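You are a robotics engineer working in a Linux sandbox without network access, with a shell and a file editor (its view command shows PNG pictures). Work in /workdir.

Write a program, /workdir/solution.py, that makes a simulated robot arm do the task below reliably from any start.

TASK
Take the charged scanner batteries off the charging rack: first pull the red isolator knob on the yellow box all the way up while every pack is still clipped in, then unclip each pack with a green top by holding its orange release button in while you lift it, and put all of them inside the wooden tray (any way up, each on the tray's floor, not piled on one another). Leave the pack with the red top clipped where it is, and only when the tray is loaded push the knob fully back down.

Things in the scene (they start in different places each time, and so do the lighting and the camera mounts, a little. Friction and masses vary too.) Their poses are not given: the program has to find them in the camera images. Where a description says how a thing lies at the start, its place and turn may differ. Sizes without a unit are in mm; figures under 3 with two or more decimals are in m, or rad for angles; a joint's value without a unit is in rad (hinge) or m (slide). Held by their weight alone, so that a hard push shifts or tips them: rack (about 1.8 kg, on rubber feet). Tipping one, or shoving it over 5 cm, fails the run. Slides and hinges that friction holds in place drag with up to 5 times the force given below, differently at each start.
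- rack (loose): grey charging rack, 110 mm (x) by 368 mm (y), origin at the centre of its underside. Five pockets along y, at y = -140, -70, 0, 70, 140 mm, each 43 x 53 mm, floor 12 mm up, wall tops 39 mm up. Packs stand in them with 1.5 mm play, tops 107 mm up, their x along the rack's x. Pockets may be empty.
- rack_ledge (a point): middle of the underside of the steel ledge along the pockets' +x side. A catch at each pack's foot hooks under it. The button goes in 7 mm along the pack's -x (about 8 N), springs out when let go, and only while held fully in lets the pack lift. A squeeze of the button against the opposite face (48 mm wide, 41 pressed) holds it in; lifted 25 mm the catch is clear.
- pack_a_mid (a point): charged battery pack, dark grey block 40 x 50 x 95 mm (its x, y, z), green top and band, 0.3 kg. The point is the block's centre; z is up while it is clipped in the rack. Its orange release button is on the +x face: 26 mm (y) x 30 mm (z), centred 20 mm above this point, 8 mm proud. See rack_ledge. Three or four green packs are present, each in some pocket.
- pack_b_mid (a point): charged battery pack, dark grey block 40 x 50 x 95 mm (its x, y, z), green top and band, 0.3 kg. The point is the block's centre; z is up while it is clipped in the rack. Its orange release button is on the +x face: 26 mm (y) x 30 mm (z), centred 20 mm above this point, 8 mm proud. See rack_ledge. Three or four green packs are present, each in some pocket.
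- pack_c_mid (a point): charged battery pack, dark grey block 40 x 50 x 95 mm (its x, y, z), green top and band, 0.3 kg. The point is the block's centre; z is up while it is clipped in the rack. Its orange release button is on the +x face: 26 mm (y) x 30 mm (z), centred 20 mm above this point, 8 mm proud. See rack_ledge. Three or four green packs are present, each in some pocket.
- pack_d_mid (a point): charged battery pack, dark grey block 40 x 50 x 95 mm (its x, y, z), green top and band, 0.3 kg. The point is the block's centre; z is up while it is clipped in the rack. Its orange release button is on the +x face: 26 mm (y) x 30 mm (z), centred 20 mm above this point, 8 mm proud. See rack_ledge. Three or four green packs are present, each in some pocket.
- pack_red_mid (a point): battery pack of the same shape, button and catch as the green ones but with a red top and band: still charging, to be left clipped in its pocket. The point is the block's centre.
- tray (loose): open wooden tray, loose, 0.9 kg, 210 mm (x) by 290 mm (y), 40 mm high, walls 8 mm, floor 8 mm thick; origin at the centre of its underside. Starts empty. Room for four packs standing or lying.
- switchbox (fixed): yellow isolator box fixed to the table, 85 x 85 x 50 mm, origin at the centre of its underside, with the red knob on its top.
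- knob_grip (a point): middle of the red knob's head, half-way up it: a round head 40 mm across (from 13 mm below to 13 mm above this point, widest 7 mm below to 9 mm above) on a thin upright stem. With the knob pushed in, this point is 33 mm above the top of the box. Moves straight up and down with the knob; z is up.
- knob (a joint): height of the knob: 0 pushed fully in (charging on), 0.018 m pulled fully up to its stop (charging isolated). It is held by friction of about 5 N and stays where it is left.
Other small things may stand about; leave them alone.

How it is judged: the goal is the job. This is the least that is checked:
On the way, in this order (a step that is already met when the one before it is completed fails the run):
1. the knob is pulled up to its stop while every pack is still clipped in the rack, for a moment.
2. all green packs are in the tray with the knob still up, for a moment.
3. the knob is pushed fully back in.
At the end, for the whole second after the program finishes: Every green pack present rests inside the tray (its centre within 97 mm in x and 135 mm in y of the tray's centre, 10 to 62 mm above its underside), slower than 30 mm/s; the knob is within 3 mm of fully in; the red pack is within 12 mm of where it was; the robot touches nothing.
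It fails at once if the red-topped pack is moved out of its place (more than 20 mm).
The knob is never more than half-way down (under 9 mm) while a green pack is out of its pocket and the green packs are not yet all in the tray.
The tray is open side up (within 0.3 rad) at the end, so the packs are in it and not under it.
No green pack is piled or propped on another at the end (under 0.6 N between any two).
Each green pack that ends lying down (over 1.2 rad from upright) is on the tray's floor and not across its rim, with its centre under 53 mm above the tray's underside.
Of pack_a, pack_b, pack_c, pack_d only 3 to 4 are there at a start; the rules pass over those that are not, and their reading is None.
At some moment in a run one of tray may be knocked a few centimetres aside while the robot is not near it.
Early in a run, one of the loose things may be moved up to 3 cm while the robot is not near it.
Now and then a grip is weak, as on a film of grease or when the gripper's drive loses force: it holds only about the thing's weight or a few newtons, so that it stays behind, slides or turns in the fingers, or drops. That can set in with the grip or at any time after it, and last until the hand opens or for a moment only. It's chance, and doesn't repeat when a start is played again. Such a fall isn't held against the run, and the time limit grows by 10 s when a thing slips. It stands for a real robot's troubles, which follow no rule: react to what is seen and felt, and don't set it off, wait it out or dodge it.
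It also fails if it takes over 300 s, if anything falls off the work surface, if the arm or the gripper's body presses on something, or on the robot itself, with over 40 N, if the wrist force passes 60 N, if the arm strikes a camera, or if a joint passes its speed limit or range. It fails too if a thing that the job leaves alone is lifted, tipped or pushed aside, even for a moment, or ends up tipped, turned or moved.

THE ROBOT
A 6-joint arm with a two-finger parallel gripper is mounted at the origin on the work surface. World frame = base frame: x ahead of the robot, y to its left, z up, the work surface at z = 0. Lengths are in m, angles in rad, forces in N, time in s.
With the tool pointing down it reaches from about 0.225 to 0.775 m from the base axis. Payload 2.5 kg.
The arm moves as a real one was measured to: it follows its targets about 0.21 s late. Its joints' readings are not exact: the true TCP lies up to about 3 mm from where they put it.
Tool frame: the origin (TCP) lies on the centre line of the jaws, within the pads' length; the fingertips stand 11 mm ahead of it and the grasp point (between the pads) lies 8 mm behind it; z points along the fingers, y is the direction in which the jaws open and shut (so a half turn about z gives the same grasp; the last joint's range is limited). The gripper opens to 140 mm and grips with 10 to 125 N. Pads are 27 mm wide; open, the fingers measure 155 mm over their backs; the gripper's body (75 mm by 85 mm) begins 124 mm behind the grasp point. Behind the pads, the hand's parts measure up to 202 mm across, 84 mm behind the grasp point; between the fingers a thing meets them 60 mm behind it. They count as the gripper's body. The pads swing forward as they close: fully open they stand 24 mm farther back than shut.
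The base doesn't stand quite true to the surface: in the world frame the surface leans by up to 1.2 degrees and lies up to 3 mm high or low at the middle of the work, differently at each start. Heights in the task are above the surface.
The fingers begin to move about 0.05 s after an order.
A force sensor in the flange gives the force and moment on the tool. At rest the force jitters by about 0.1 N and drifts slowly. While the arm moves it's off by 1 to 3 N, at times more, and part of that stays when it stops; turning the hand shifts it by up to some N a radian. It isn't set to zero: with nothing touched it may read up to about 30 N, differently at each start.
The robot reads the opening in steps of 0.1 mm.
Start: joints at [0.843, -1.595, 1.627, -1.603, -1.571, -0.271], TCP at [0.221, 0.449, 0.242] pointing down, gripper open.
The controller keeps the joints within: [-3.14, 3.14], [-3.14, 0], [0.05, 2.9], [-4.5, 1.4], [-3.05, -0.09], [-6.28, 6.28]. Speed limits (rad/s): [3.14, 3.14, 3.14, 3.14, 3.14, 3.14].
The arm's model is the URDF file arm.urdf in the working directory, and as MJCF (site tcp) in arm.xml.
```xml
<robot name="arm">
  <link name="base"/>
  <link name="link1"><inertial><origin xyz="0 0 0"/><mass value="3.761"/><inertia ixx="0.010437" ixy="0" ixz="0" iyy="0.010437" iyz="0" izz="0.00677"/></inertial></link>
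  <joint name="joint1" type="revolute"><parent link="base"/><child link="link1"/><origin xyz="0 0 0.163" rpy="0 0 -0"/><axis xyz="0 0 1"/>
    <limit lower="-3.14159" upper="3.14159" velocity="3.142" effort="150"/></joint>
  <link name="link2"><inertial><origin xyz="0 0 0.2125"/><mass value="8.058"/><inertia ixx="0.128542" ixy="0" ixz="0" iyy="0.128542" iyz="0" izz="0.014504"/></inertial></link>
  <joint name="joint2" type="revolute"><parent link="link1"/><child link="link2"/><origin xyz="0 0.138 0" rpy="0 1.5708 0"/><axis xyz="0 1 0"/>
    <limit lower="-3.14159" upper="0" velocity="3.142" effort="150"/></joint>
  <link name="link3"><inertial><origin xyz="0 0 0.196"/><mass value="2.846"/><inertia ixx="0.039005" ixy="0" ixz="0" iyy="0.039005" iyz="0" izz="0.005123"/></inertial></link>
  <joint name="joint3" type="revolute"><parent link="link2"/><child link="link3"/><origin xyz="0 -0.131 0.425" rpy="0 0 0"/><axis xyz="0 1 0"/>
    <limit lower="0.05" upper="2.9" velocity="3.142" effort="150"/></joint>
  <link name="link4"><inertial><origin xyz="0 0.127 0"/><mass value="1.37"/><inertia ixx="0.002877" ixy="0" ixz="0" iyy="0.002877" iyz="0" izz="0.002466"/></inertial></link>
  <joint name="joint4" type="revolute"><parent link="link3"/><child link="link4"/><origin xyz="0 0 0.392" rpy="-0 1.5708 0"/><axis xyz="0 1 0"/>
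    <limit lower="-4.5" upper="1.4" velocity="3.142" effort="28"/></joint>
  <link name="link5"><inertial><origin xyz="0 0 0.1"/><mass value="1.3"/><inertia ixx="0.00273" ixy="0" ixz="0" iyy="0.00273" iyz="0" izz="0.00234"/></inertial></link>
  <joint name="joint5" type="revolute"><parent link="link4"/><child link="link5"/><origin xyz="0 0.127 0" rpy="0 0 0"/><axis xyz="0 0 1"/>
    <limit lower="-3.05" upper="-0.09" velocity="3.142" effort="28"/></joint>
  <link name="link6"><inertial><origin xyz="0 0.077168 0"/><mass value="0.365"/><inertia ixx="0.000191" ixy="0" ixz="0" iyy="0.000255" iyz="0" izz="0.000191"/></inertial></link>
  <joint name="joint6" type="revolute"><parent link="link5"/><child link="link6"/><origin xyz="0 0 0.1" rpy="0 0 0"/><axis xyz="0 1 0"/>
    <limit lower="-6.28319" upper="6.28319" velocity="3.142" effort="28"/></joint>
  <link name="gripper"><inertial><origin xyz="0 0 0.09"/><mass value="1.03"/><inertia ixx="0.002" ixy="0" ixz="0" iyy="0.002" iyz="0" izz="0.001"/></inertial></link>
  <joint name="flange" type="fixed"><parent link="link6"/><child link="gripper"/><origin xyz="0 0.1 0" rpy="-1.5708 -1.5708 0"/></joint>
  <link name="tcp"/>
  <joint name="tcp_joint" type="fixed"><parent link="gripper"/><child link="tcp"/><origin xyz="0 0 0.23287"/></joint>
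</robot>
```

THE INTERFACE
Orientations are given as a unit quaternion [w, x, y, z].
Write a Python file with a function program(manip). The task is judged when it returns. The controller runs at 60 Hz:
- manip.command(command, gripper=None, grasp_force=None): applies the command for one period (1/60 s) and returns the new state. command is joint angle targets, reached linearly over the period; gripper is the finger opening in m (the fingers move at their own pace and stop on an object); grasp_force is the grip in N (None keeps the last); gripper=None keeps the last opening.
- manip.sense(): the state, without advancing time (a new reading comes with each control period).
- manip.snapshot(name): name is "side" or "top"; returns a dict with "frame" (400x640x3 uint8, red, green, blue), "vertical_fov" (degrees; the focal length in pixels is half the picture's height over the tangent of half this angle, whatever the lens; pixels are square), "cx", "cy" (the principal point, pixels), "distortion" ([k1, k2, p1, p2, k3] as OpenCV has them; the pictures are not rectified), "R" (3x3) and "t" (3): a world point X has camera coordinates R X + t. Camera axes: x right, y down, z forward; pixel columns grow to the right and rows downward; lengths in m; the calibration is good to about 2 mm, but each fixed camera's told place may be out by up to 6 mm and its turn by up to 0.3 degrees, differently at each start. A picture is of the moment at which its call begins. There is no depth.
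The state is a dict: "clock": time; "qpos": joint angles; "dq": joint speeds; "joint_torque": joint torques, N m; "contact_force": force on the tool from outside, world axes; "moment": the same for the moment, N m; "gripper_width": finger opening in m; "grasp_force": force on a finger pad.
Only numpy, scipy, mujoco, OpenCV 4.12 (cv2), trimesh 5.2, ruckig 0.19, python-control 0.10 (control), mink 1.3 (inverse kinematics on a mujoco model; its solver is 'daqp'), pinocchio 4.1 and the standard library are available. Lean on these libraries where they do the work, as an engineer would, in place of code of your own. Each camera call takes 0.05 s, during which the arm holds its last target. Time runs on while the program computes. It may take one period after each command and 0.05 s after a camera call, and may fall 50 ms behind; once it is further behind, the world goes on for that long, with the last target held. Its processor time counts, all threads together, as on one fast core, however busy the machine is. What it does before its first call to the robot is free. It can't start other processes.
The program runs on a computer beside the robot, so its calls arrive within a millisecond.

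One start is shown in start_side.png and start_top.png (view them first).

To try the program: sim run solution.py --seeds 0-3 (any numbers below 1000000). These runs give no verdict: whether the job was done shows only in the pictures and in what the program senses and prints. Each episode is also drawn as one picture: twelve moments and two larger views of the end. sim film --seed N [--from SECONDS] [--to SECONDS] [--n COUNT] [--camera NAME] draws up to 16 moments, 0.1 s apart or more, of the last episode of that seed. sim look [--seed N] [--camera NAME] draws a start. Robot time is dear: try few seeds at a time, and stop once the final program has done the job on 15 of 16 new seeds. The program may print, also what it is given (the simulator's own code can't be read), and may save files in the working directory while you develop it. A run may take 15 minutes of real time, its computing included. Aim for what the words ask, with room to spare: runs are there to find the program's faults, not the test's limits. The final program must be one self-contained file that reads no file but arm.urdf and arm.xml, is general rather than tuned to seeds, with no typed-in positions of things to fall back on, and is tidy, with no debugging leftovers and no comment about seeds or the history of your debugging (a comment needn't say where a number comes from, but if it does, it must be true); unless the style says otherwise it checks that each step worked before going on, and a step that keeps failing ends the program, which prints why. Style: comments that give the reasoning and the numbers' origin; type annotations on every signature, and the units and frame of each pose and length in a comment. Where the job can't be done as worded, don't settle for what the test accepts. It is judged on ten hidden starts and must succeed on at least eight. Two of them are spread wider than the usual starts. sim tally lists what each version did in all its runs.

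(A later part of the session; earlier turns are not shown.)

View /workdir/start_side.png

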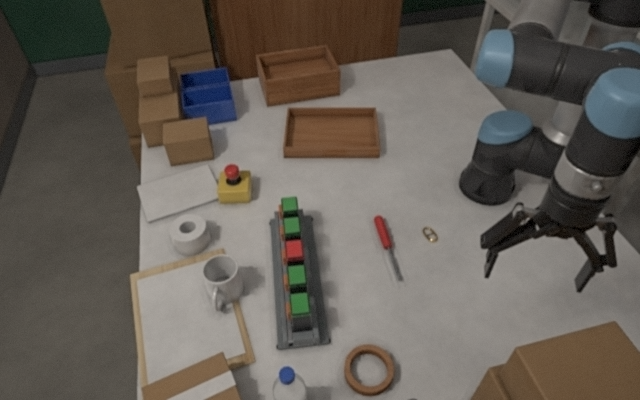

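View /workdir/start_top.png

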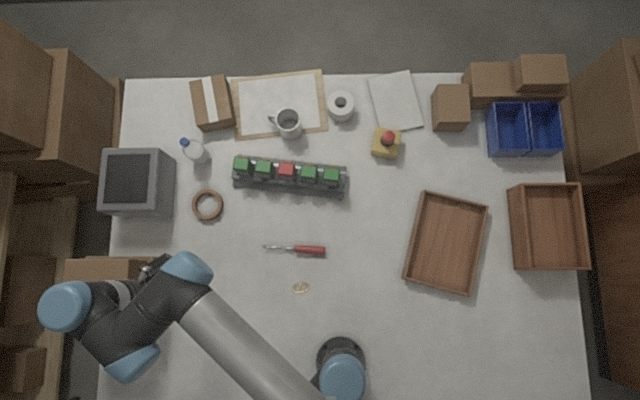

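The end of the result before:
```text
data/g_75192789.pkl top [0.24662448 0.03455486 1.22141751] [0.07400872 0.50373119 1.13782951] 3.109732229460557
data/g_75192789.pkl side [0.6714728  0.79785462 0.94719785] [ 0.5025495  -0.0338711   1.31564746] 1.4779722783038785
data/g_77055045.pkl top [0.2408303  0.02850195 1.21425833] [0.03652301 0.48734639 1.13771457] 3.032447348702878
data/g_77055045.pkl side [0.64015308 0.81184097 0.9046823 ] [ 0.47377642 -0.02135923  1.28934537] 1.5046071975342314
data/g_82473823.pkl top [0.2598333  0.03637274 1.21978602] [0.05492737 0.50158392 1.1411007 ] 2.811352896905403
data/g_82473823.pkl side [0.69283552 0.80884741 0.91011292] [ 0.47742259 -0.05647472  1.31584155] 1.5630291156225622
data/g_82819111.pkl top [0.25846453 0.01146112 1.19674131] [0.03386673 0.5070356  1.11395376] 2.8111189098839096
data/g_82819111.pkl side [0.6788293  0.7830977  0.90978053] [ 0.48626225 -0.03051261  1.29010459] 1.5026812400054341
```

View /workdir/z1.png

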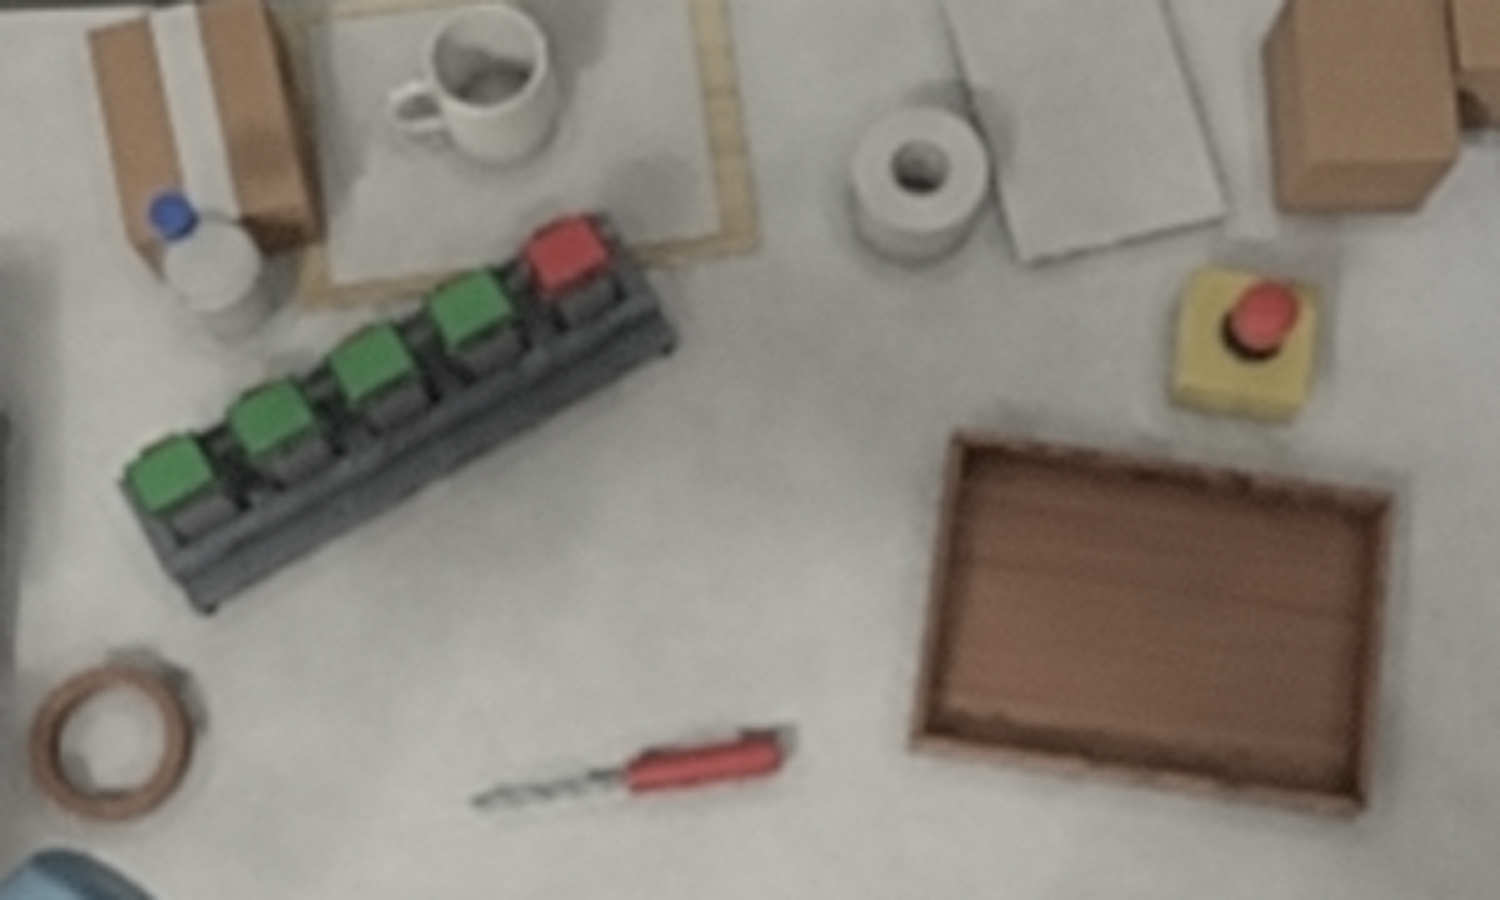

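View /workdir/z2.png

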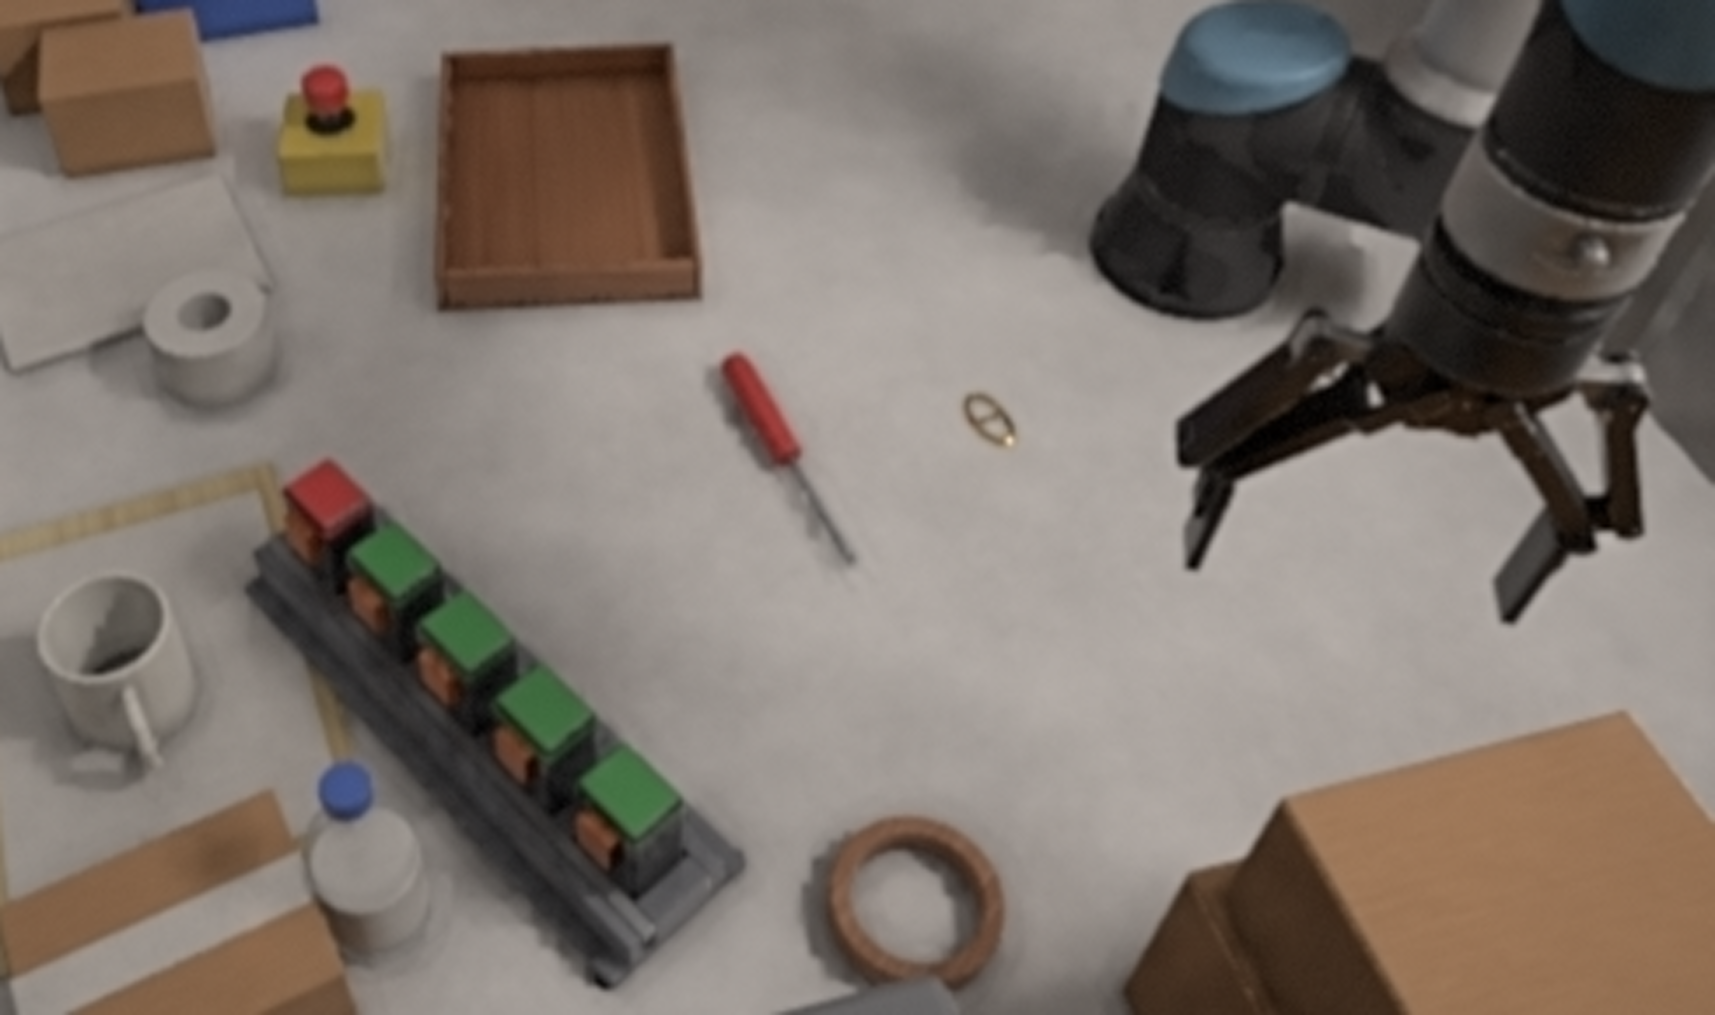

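```bash
cd /workdir; cat > exp1.py <<'E'
import pickle,numpy as np,mujoco,cv2
from scipy.spatial.transform import Rotation as Rot
m=mujoco.MjModel.from_xml_path('arm.xml');d=mujoco.MjData(m)
def fk(q):
    d.qpos[:]=q;mujoco.mj_kinematics(m,d);mujoco.mj_comPos(m,d);return d.site_xpos[0].copy(),d.site_xmat[0].reshape(3,3).copy()
def Rd(a):
    y=np.array([np.cos(a),np.sin(a),0]);z=np.array([0,0,-1.]);return np.c_[np.cross(y,z),y,z]
def ik(p,a,q):
    q=q.copy();J=np.zeros((6,6))
    for _ in range(3):
        P,R=fk(q);mujoco.mj_jacSite(m,d,J[:3],J[3:],0)
        q+=np.linalg.solve(J,np.r_[p-P,Rot.from_matrix(Rd(a)@R.T).as_rotvec()])
    return q
def ray(s,uv):
    f=200/np.tan(np.radians(s['vertical_fov']/2));K=np.array([[f,0,s['cx']],[0,f,s['cy']],[0,0,1]])
    n=cv2.undistortPoints(np.array([[uv]],float),K,s['distortion'])[0,0];v=s['R'].T@np.r_[n,1];return -s['R'].T@s['t'],v/np.linalg.norm(v)
def blobs(s,col,z):
    r,g,b=np.moveaxis(s['frame'].astype(float),2,0)
    k=(g>1.3*r)&(g>1.3*b)&(g>50) if col=='g' else (r>1.8*g)&(r>1.8*b)&(g<1.25*b)&(r>70)
    n,l,st,c=cv2.connectedComponentsWithStats(k.astype('uint8'));o=[]
    for i in range(1,n):
        if 60<st[i,4]<900:
            C,v=ray(s,c[i]);o.append(C+v*(z-C[2])/v[2])
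    return np.array(o)
def program(M):
    S={c:M.snapshot(c) for c in('top','side')}
    for c in S: print(c,blobs(S[c],'g',.104).round(4),blobs(S[c],'r',.083).round(4))
    st=M.sense();G=dict(q=st['qpos'].copy(),w=.14,f=20,tag='');G['p'],R=fk(G['q']);G['a']=np.arctan2(R[1,1],R[0,1]);print(G['a'])
    log=[];pics={}
    def step():
        G['q']=ik(G['p'],G['a'],G['q']);s=M.command(G['q'],G['w'],G['f']);G['s']=s
        log.append(np.r_[s['clock'],G['p'],fk(s['qpos'])[0],s['contact_force'],G['w'],s['gripper_width'],s['grasp_force'],s['moment']]);return s
    def wait(t):
        return np.mean([step()['contact_force'] for _ in range(int(t*60))][-8:],axis=0)
    def move(p,T,a=None):
        p0=G['p'].copy();a0=G['a'];a=a0 if a is None else a
        for u in np.linspace(0,1,int(T*60)):
            u=u**3*(10-15*u+6*u*u);G['p']=p0+(p-p0)*u;G['a']=a0+(a-a0)*u;step()
    def guard(v,T,F):
        f0=wait(.6)
        for _ in range(int(T*60)):
            G['p']=G['p']+np.array(v)/60
            if np.linalg.norm(step()['contact_force']-f0)>F:break
        print('guard',G['s']['clock'],fk(G['s']['qpos'])[0],wait(.6)-f0)
    def centre(W):
        f0=wait(.6);y=Rd(G['a'])[:,1]
        while G['w']>W-.004:
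            G['w']-=.012/60;s=step();f=(s['contact_force']-f0)@y
            if abs(f)>1.5 or s['grasp_force']>2:break
        w=s['gripper_width'];print('centre',s['clock'],w,f,s['grasp_force'])
        G['w']=w+.001;move(G['p']+y*np.sign(f)*(w-W)/2,.5)
    def snap(n): pics[n]={c:M.snapshot(c) for c in S}
    Z=np.array([0,0,1.])
    r=blobs(S['top'],'r',.083);k=r[np.argmin(r[:,1])]
    G['w']=0;move(k+Z*.17,3,0);move(k+Z*.045,1.5);guard([0,0,-.01],4,4);snap('touch')
    k[2]=fk(G['s']['qpos'])[0][2]-.024
    move(k+Z*.04,.6);G['w']=.07;wait(1);move(k-Z*.003,1);snap('open70');centre(.04);G['w']=.07;wait(.4);move(G['p'],1.5,-np.pi/2);centre(.04)
    G['w']=.0;G['f']=40;wait(1);print('knob',G['p'],G['s'])
    guard([0,0,.006],4,35);G['w']=.07;wait(.6);move(G['p']+Z*.12,1)
    g=blobs(S['top'],'g',.104);g=g[np.argsort(g[:,1])];e=g[-1]-g[0];a=np.arctan2(e[1],e[0])-np.pi/2
    p=g[-1]+.004*Rd(a)[:,1];p[2]=.069
    move(p+Z*.12,3,a);move(p,1.5);wait(.3);snap('pack');centre(.048);move(G['p']-.0035*Rd(a)[:,1],.3);G['w']=0;wait(1);print(G['s'])
    guard([0,0,.02],3,15);snap('lift');move(G['p']+Z*.07,1);move(np.array([.45,0,.2]),2);move(np.array([.45,0,.075]),1.5);guard([0,0,-.01],4,5);G['w']=.07;wait(1);move(G['p']+Z*.15,1);move(np.array([.08,.4,.26]),3,0.5);wait(.5);snap('park')
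    pickle.dump((np.array(log),pics),open('data/exp1.pkl','wb'))
E
time sim run exp1.py --seeds 1; python3 -c "import matplotlib; print('mpl')"
```

```text
seed 1: ran (53.63 s)
  peaks (forces smoothed over 0.04 s; joint_speed as a share of its limit): {'wrist_N': 40.69, 'joint_speed': 0.6}
  printed:
    top [[0.6616 0.2201 0.104 ]
     [0.6291 0.2807 0.104 ]
     [0.5956 0.3429 0.104 ]
     [0.5634 0.4036 0.104 ]] [[ 0.705   0.1609  0.083 ]
     [ 0.6454 -0.2822  0.083 ]
     [ 0.3755  0.0791  0.083 ]]
    side [[0.6719 0.2151 0.104 ]
     [0.6386 0.2758 0.104 ]
     [0.605  0.3386 0.104 ]
     [0.5722 0.3973 0.104 ]] [[ 0.6507 -0.2904  0.083 ]
     [ 0.4095  0.1346  0.083 ]
     [ 0.7049  0.1401  0.083 ]]
    -0.45674865351199734
    guard 7.5833 [ 0.64542938 -0.28219167  0.10621965] [-4.06089321  2.33833774 11.66568849]
    centre 13.1167 0.05238 2.0088196921394617 0.9449265834518883
    centre 17.9167 0.04914 1.7538156315780906 0.9398553601931781
    knob [ 0.65160076 -0.28673557  0.07826719] {'clock': 19.4167, 'qpos': array([-0.604104, -1.016532,  1.308564, -1.863804, -1.571232, -0.60384 ]), 'dq': array([ 1.01310706e-04,  1.22750233e-04,  6.66947505e-04, -1.43827760e-03,
            3.22514644e-04, -3.89258212e-06]), 'joint_torque': array([  1.72535157, -43.84180126, -21.15796841,  -2.39054062,
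             0.53892186,  -0.04528236]), 'contact_force': array([ -6.69462167, -10.27232322,   0.17870922]), 'moment': array([-0.38726786,  0.47813474, -0.19719744]), 'grasp_force': 42.23743316000764, 'gripper_width': 0.03753}
    guard 23.7 [ 0.65153388 -0.28699295  0.09702155] [ 17.69149674  -9.09416452 -39.47612778]
    centre 33.1667 0.049545 1.5235316779873118 0.8972012624144554
    {'clock': 34.9667, 'qpos': array([ 0.427212, -1.050972,  1.38714 , -1.909584, -1.57074 , -1.634988]), 'dq': array([-0.00086209, -0.00184169,  0.00106392, -0.00032586, -0.00080144,
            0.0001351 ]), 'joint_torque': array([-3.43533318e-01, -4.03328977e+01, -1.85916627e+01, -1.20533185e+00,
           -3.92139784e-02,  1.01069302e-02]), 'contact_force': array([ 6.38574112, -1.46364598,  2.90280336]), 'moment': array([ 0.32339176, -0.80291012, -0.03515709]), 'grasp_force': 40.28671592473984, 'gripper_width': 0.03915}
    guard 38.5667 [0.56432433 0.4041808  0.12458924] [-2.23000825 -1.02506005 -9.45487605]
    guard 46.1333 [4.49819330e-01 5.44931209e-05 5.91904449e-02] [-8.71514456  2.30771196 37.28984729]
seed 1 drawn, picture: /workdir/pics/film_5_1.png
1 run
mpl

real	0m58.430s
user	0m0.028s
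sys	0m0.000s
```

```bash
cd /workdir; cat > pl.py <<'E'
import pickle,numpy as np,matplotlib.pyplot as P,cv2
L,pics=pickle.load(open('data/exp1.pkl','rb'))
f,a=P.subplots(5,1,figsize=(20,13),sharex=True);t=L[:,0]
a[0].plot(t,L[:,3],t,L[:,6]);a[0].set_ylim(.04,.22);a[1].plot(t,L[:,7:10]-L[0,7:10]);a[2].plot(t,L[:,10:12]);a[3].plot(t,L[:,12]);a[4].plot(t,L[:,13:16]-L[0,13:16])
for x in a:x.grid()
P.tight_layout();P.savefig('p.png')
cv2.imwrite('z1.png',np.vstack([np.hstack([pics[n][c]['frame'][...,::-1] for n in ns]) for ns,c in [(('touch','open70','pack'),'side'),(('pack','open70','park'),'top'),(('lift','lift','park'),'side')]]))
E
python3 pl.py
```

View /workdir/p.png

View /workdir/z1.png

View /workdir/pics/film_5_1.png

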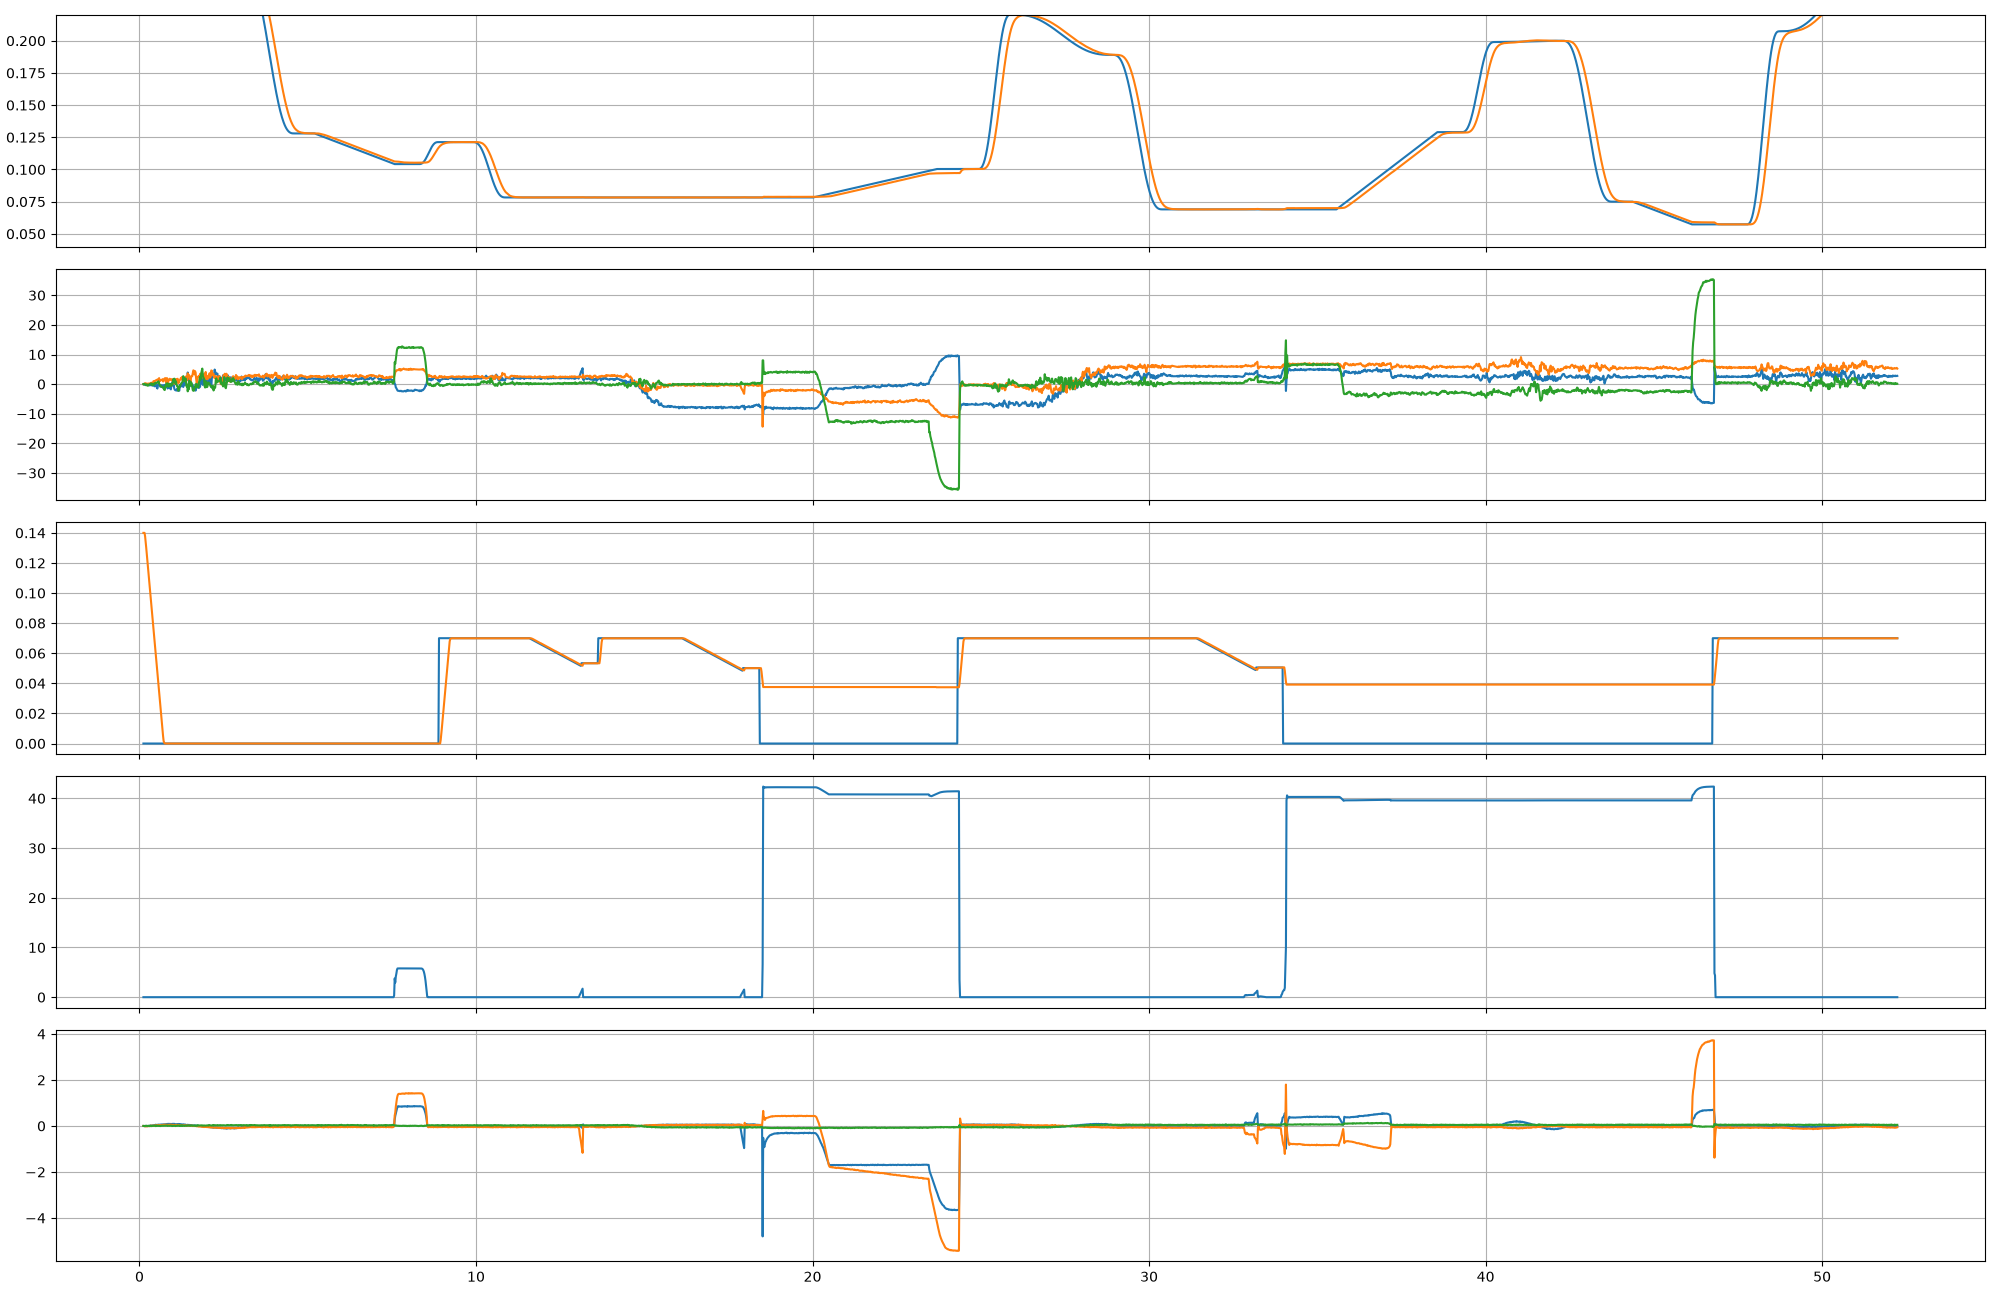

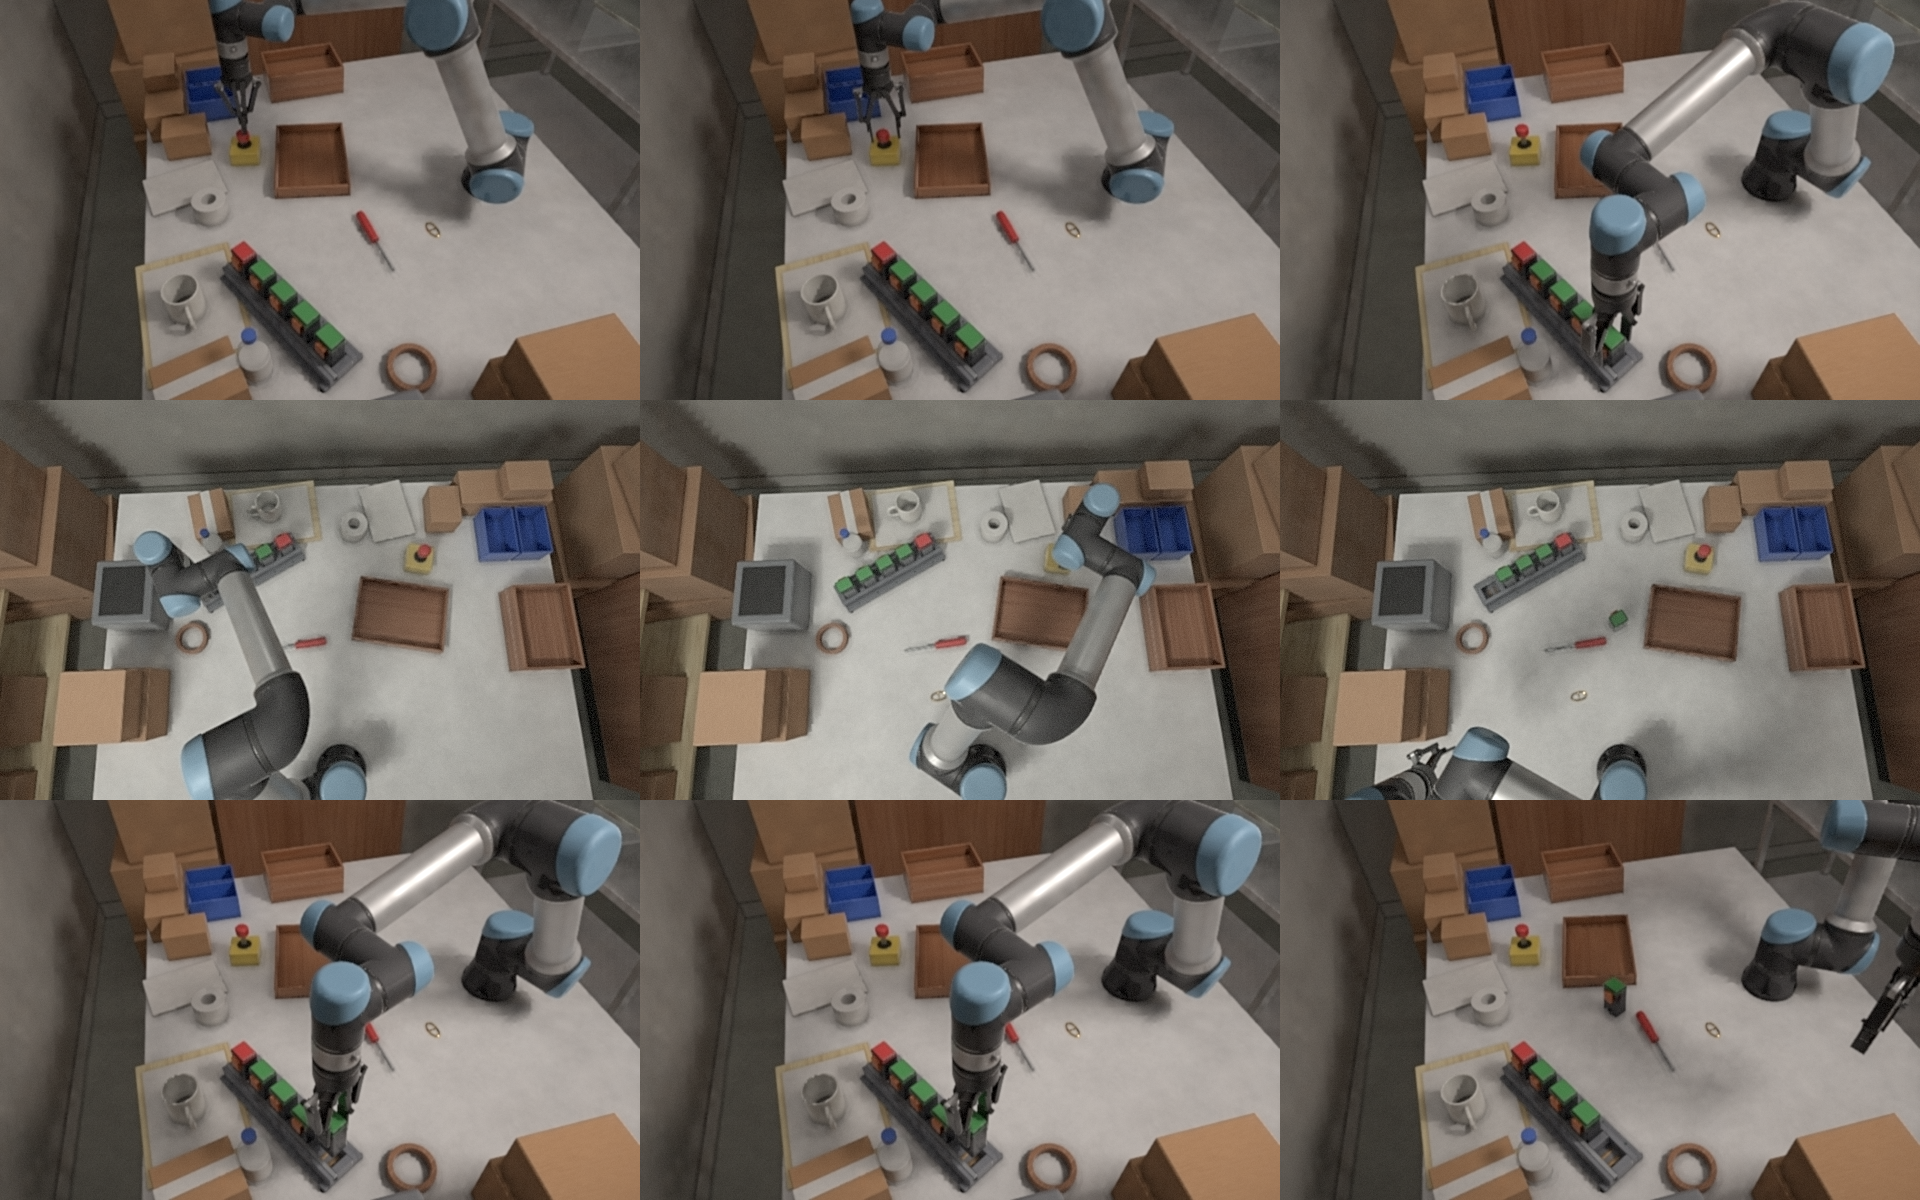

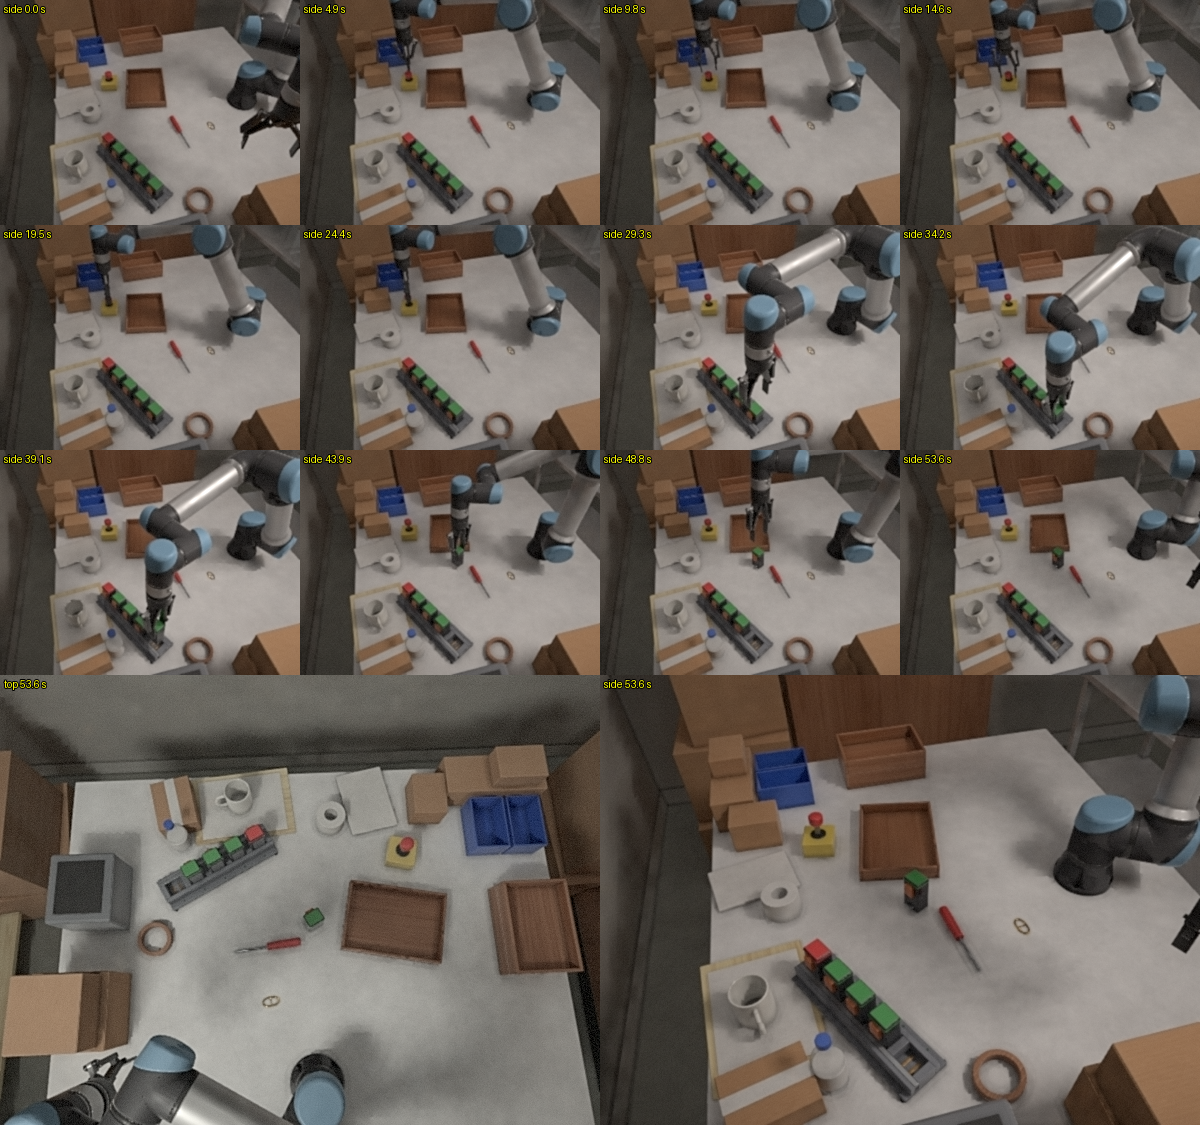

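```bash
cd /workdir; cat > pl2.py <<'E'
import pickle,numpy as np,cv2
from scipy.signal import lfilter
L,pics=pickle.load(open('data/exp1.pkl','rb'))
k=(L[:,0]>47.5)&(L[:,0]<50);u=L[k,3]-L[k,3][0];y=L[k,6]-L[k,6][0]
r=[]
for d in range(14):
  for T in np.arange(.01,.25,.01):
    a=np.exp(-1/60/T);r.append((np.std(lfilter([1-a],[1,-a],np.r_[np.zeros(d),u][:len(u)])-y),d,T))
print(sorted(r)[:3])
print(L[(L[:,0]>46.05)&(L[:,0]<46.4)][:,[0,3,6,9]].round(4))
def feats(im):
    im=im[...,::-1].astype('f4'); w=np.median(im[150:330,200:450].reshape(-1,3),axis=0); im/=w
    r,g,b=np.moveaxis(im,2,0);v=im.max(2)+.1
    return [np.clip(x,0,1)*255 for x in ((g-np.maximum(r,b))/v*3,(r-g-1.5*abs(g-b))/v*2,(r-b)/v*2,v-.1)]
ims=[cv2.imread(f'looks/{n}.png') for n in ('side_10','top_6','top_8')]+[pics['park']['side']['frame'][...,::-1]]
cv2.imwrite('z1.png',np.vstack([np.hstack([f[70:400,130:600] for f in feats(i)]) for i in ims]))
cv2.imwrite('z2.png',np.hstack([cv2.resize(pics[n]['side']['frame'][40:230,205:365,::-1],None,fx=6,fy=6,interpolation=cv2.INTER_CUBIC) for n in('open70','park')]))
E
python3 pl2.py
```

View /workdir/z1.png

View /workdir/z2.png

```text
[(np.float64(0.00033167685598909155), 5, np.float64(0.13)), (np.float64(0.00037974385913140056), 6, np.float64(0.11)), (np.float64(0.0006412655669288199), 6, np.float64(0.12))]
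[[46.0667  0.058   0.0598 -6.2241]
 [46.0833  0.0578  0.0596 -6.3286]
 [46.1     0.0577  0.0595 -6.5557]
 [46.1167  0.0575  0.0593 -6.4729]
 [46.1333  0.0573  0.0592  1.1866]
 [46.15    0.0573  0.0592  7.4953]
 [46.1667  0.0573  0.0591 10.3865]
 [46.1833  0.0573  0.0591 12.0049]
 [46.2     0.0573  0.0591 14.3705]
 [46.2167  0.0573  0.0591 17.4309]
 [46.2333  0.0573  0.0591 19.6235]
 [46.25    0.0573  0.0591 21.213 ]
 [46.2667  0.0573  0.059  22.4765]
 [46.2833  0.0573  0.059  23.7725]
 [46.3     0.0573  0.059  24.9727]
 [46.3167  0.0573  0.059  25.7726]
 [46.3333  0.0573  0.059  27.1038]
 [46.35    0.0573  0.059  27.4515]
 [46.3667  0.0573  0.059  27.8358]
 [46.3833  0.0573  0.059  28.3882]]
[ WARN:0@1.820] global loadsave.cpp:1063 imwrite_ Unsupported depth image for selected encoder is fallbacked to CV_8U.
```

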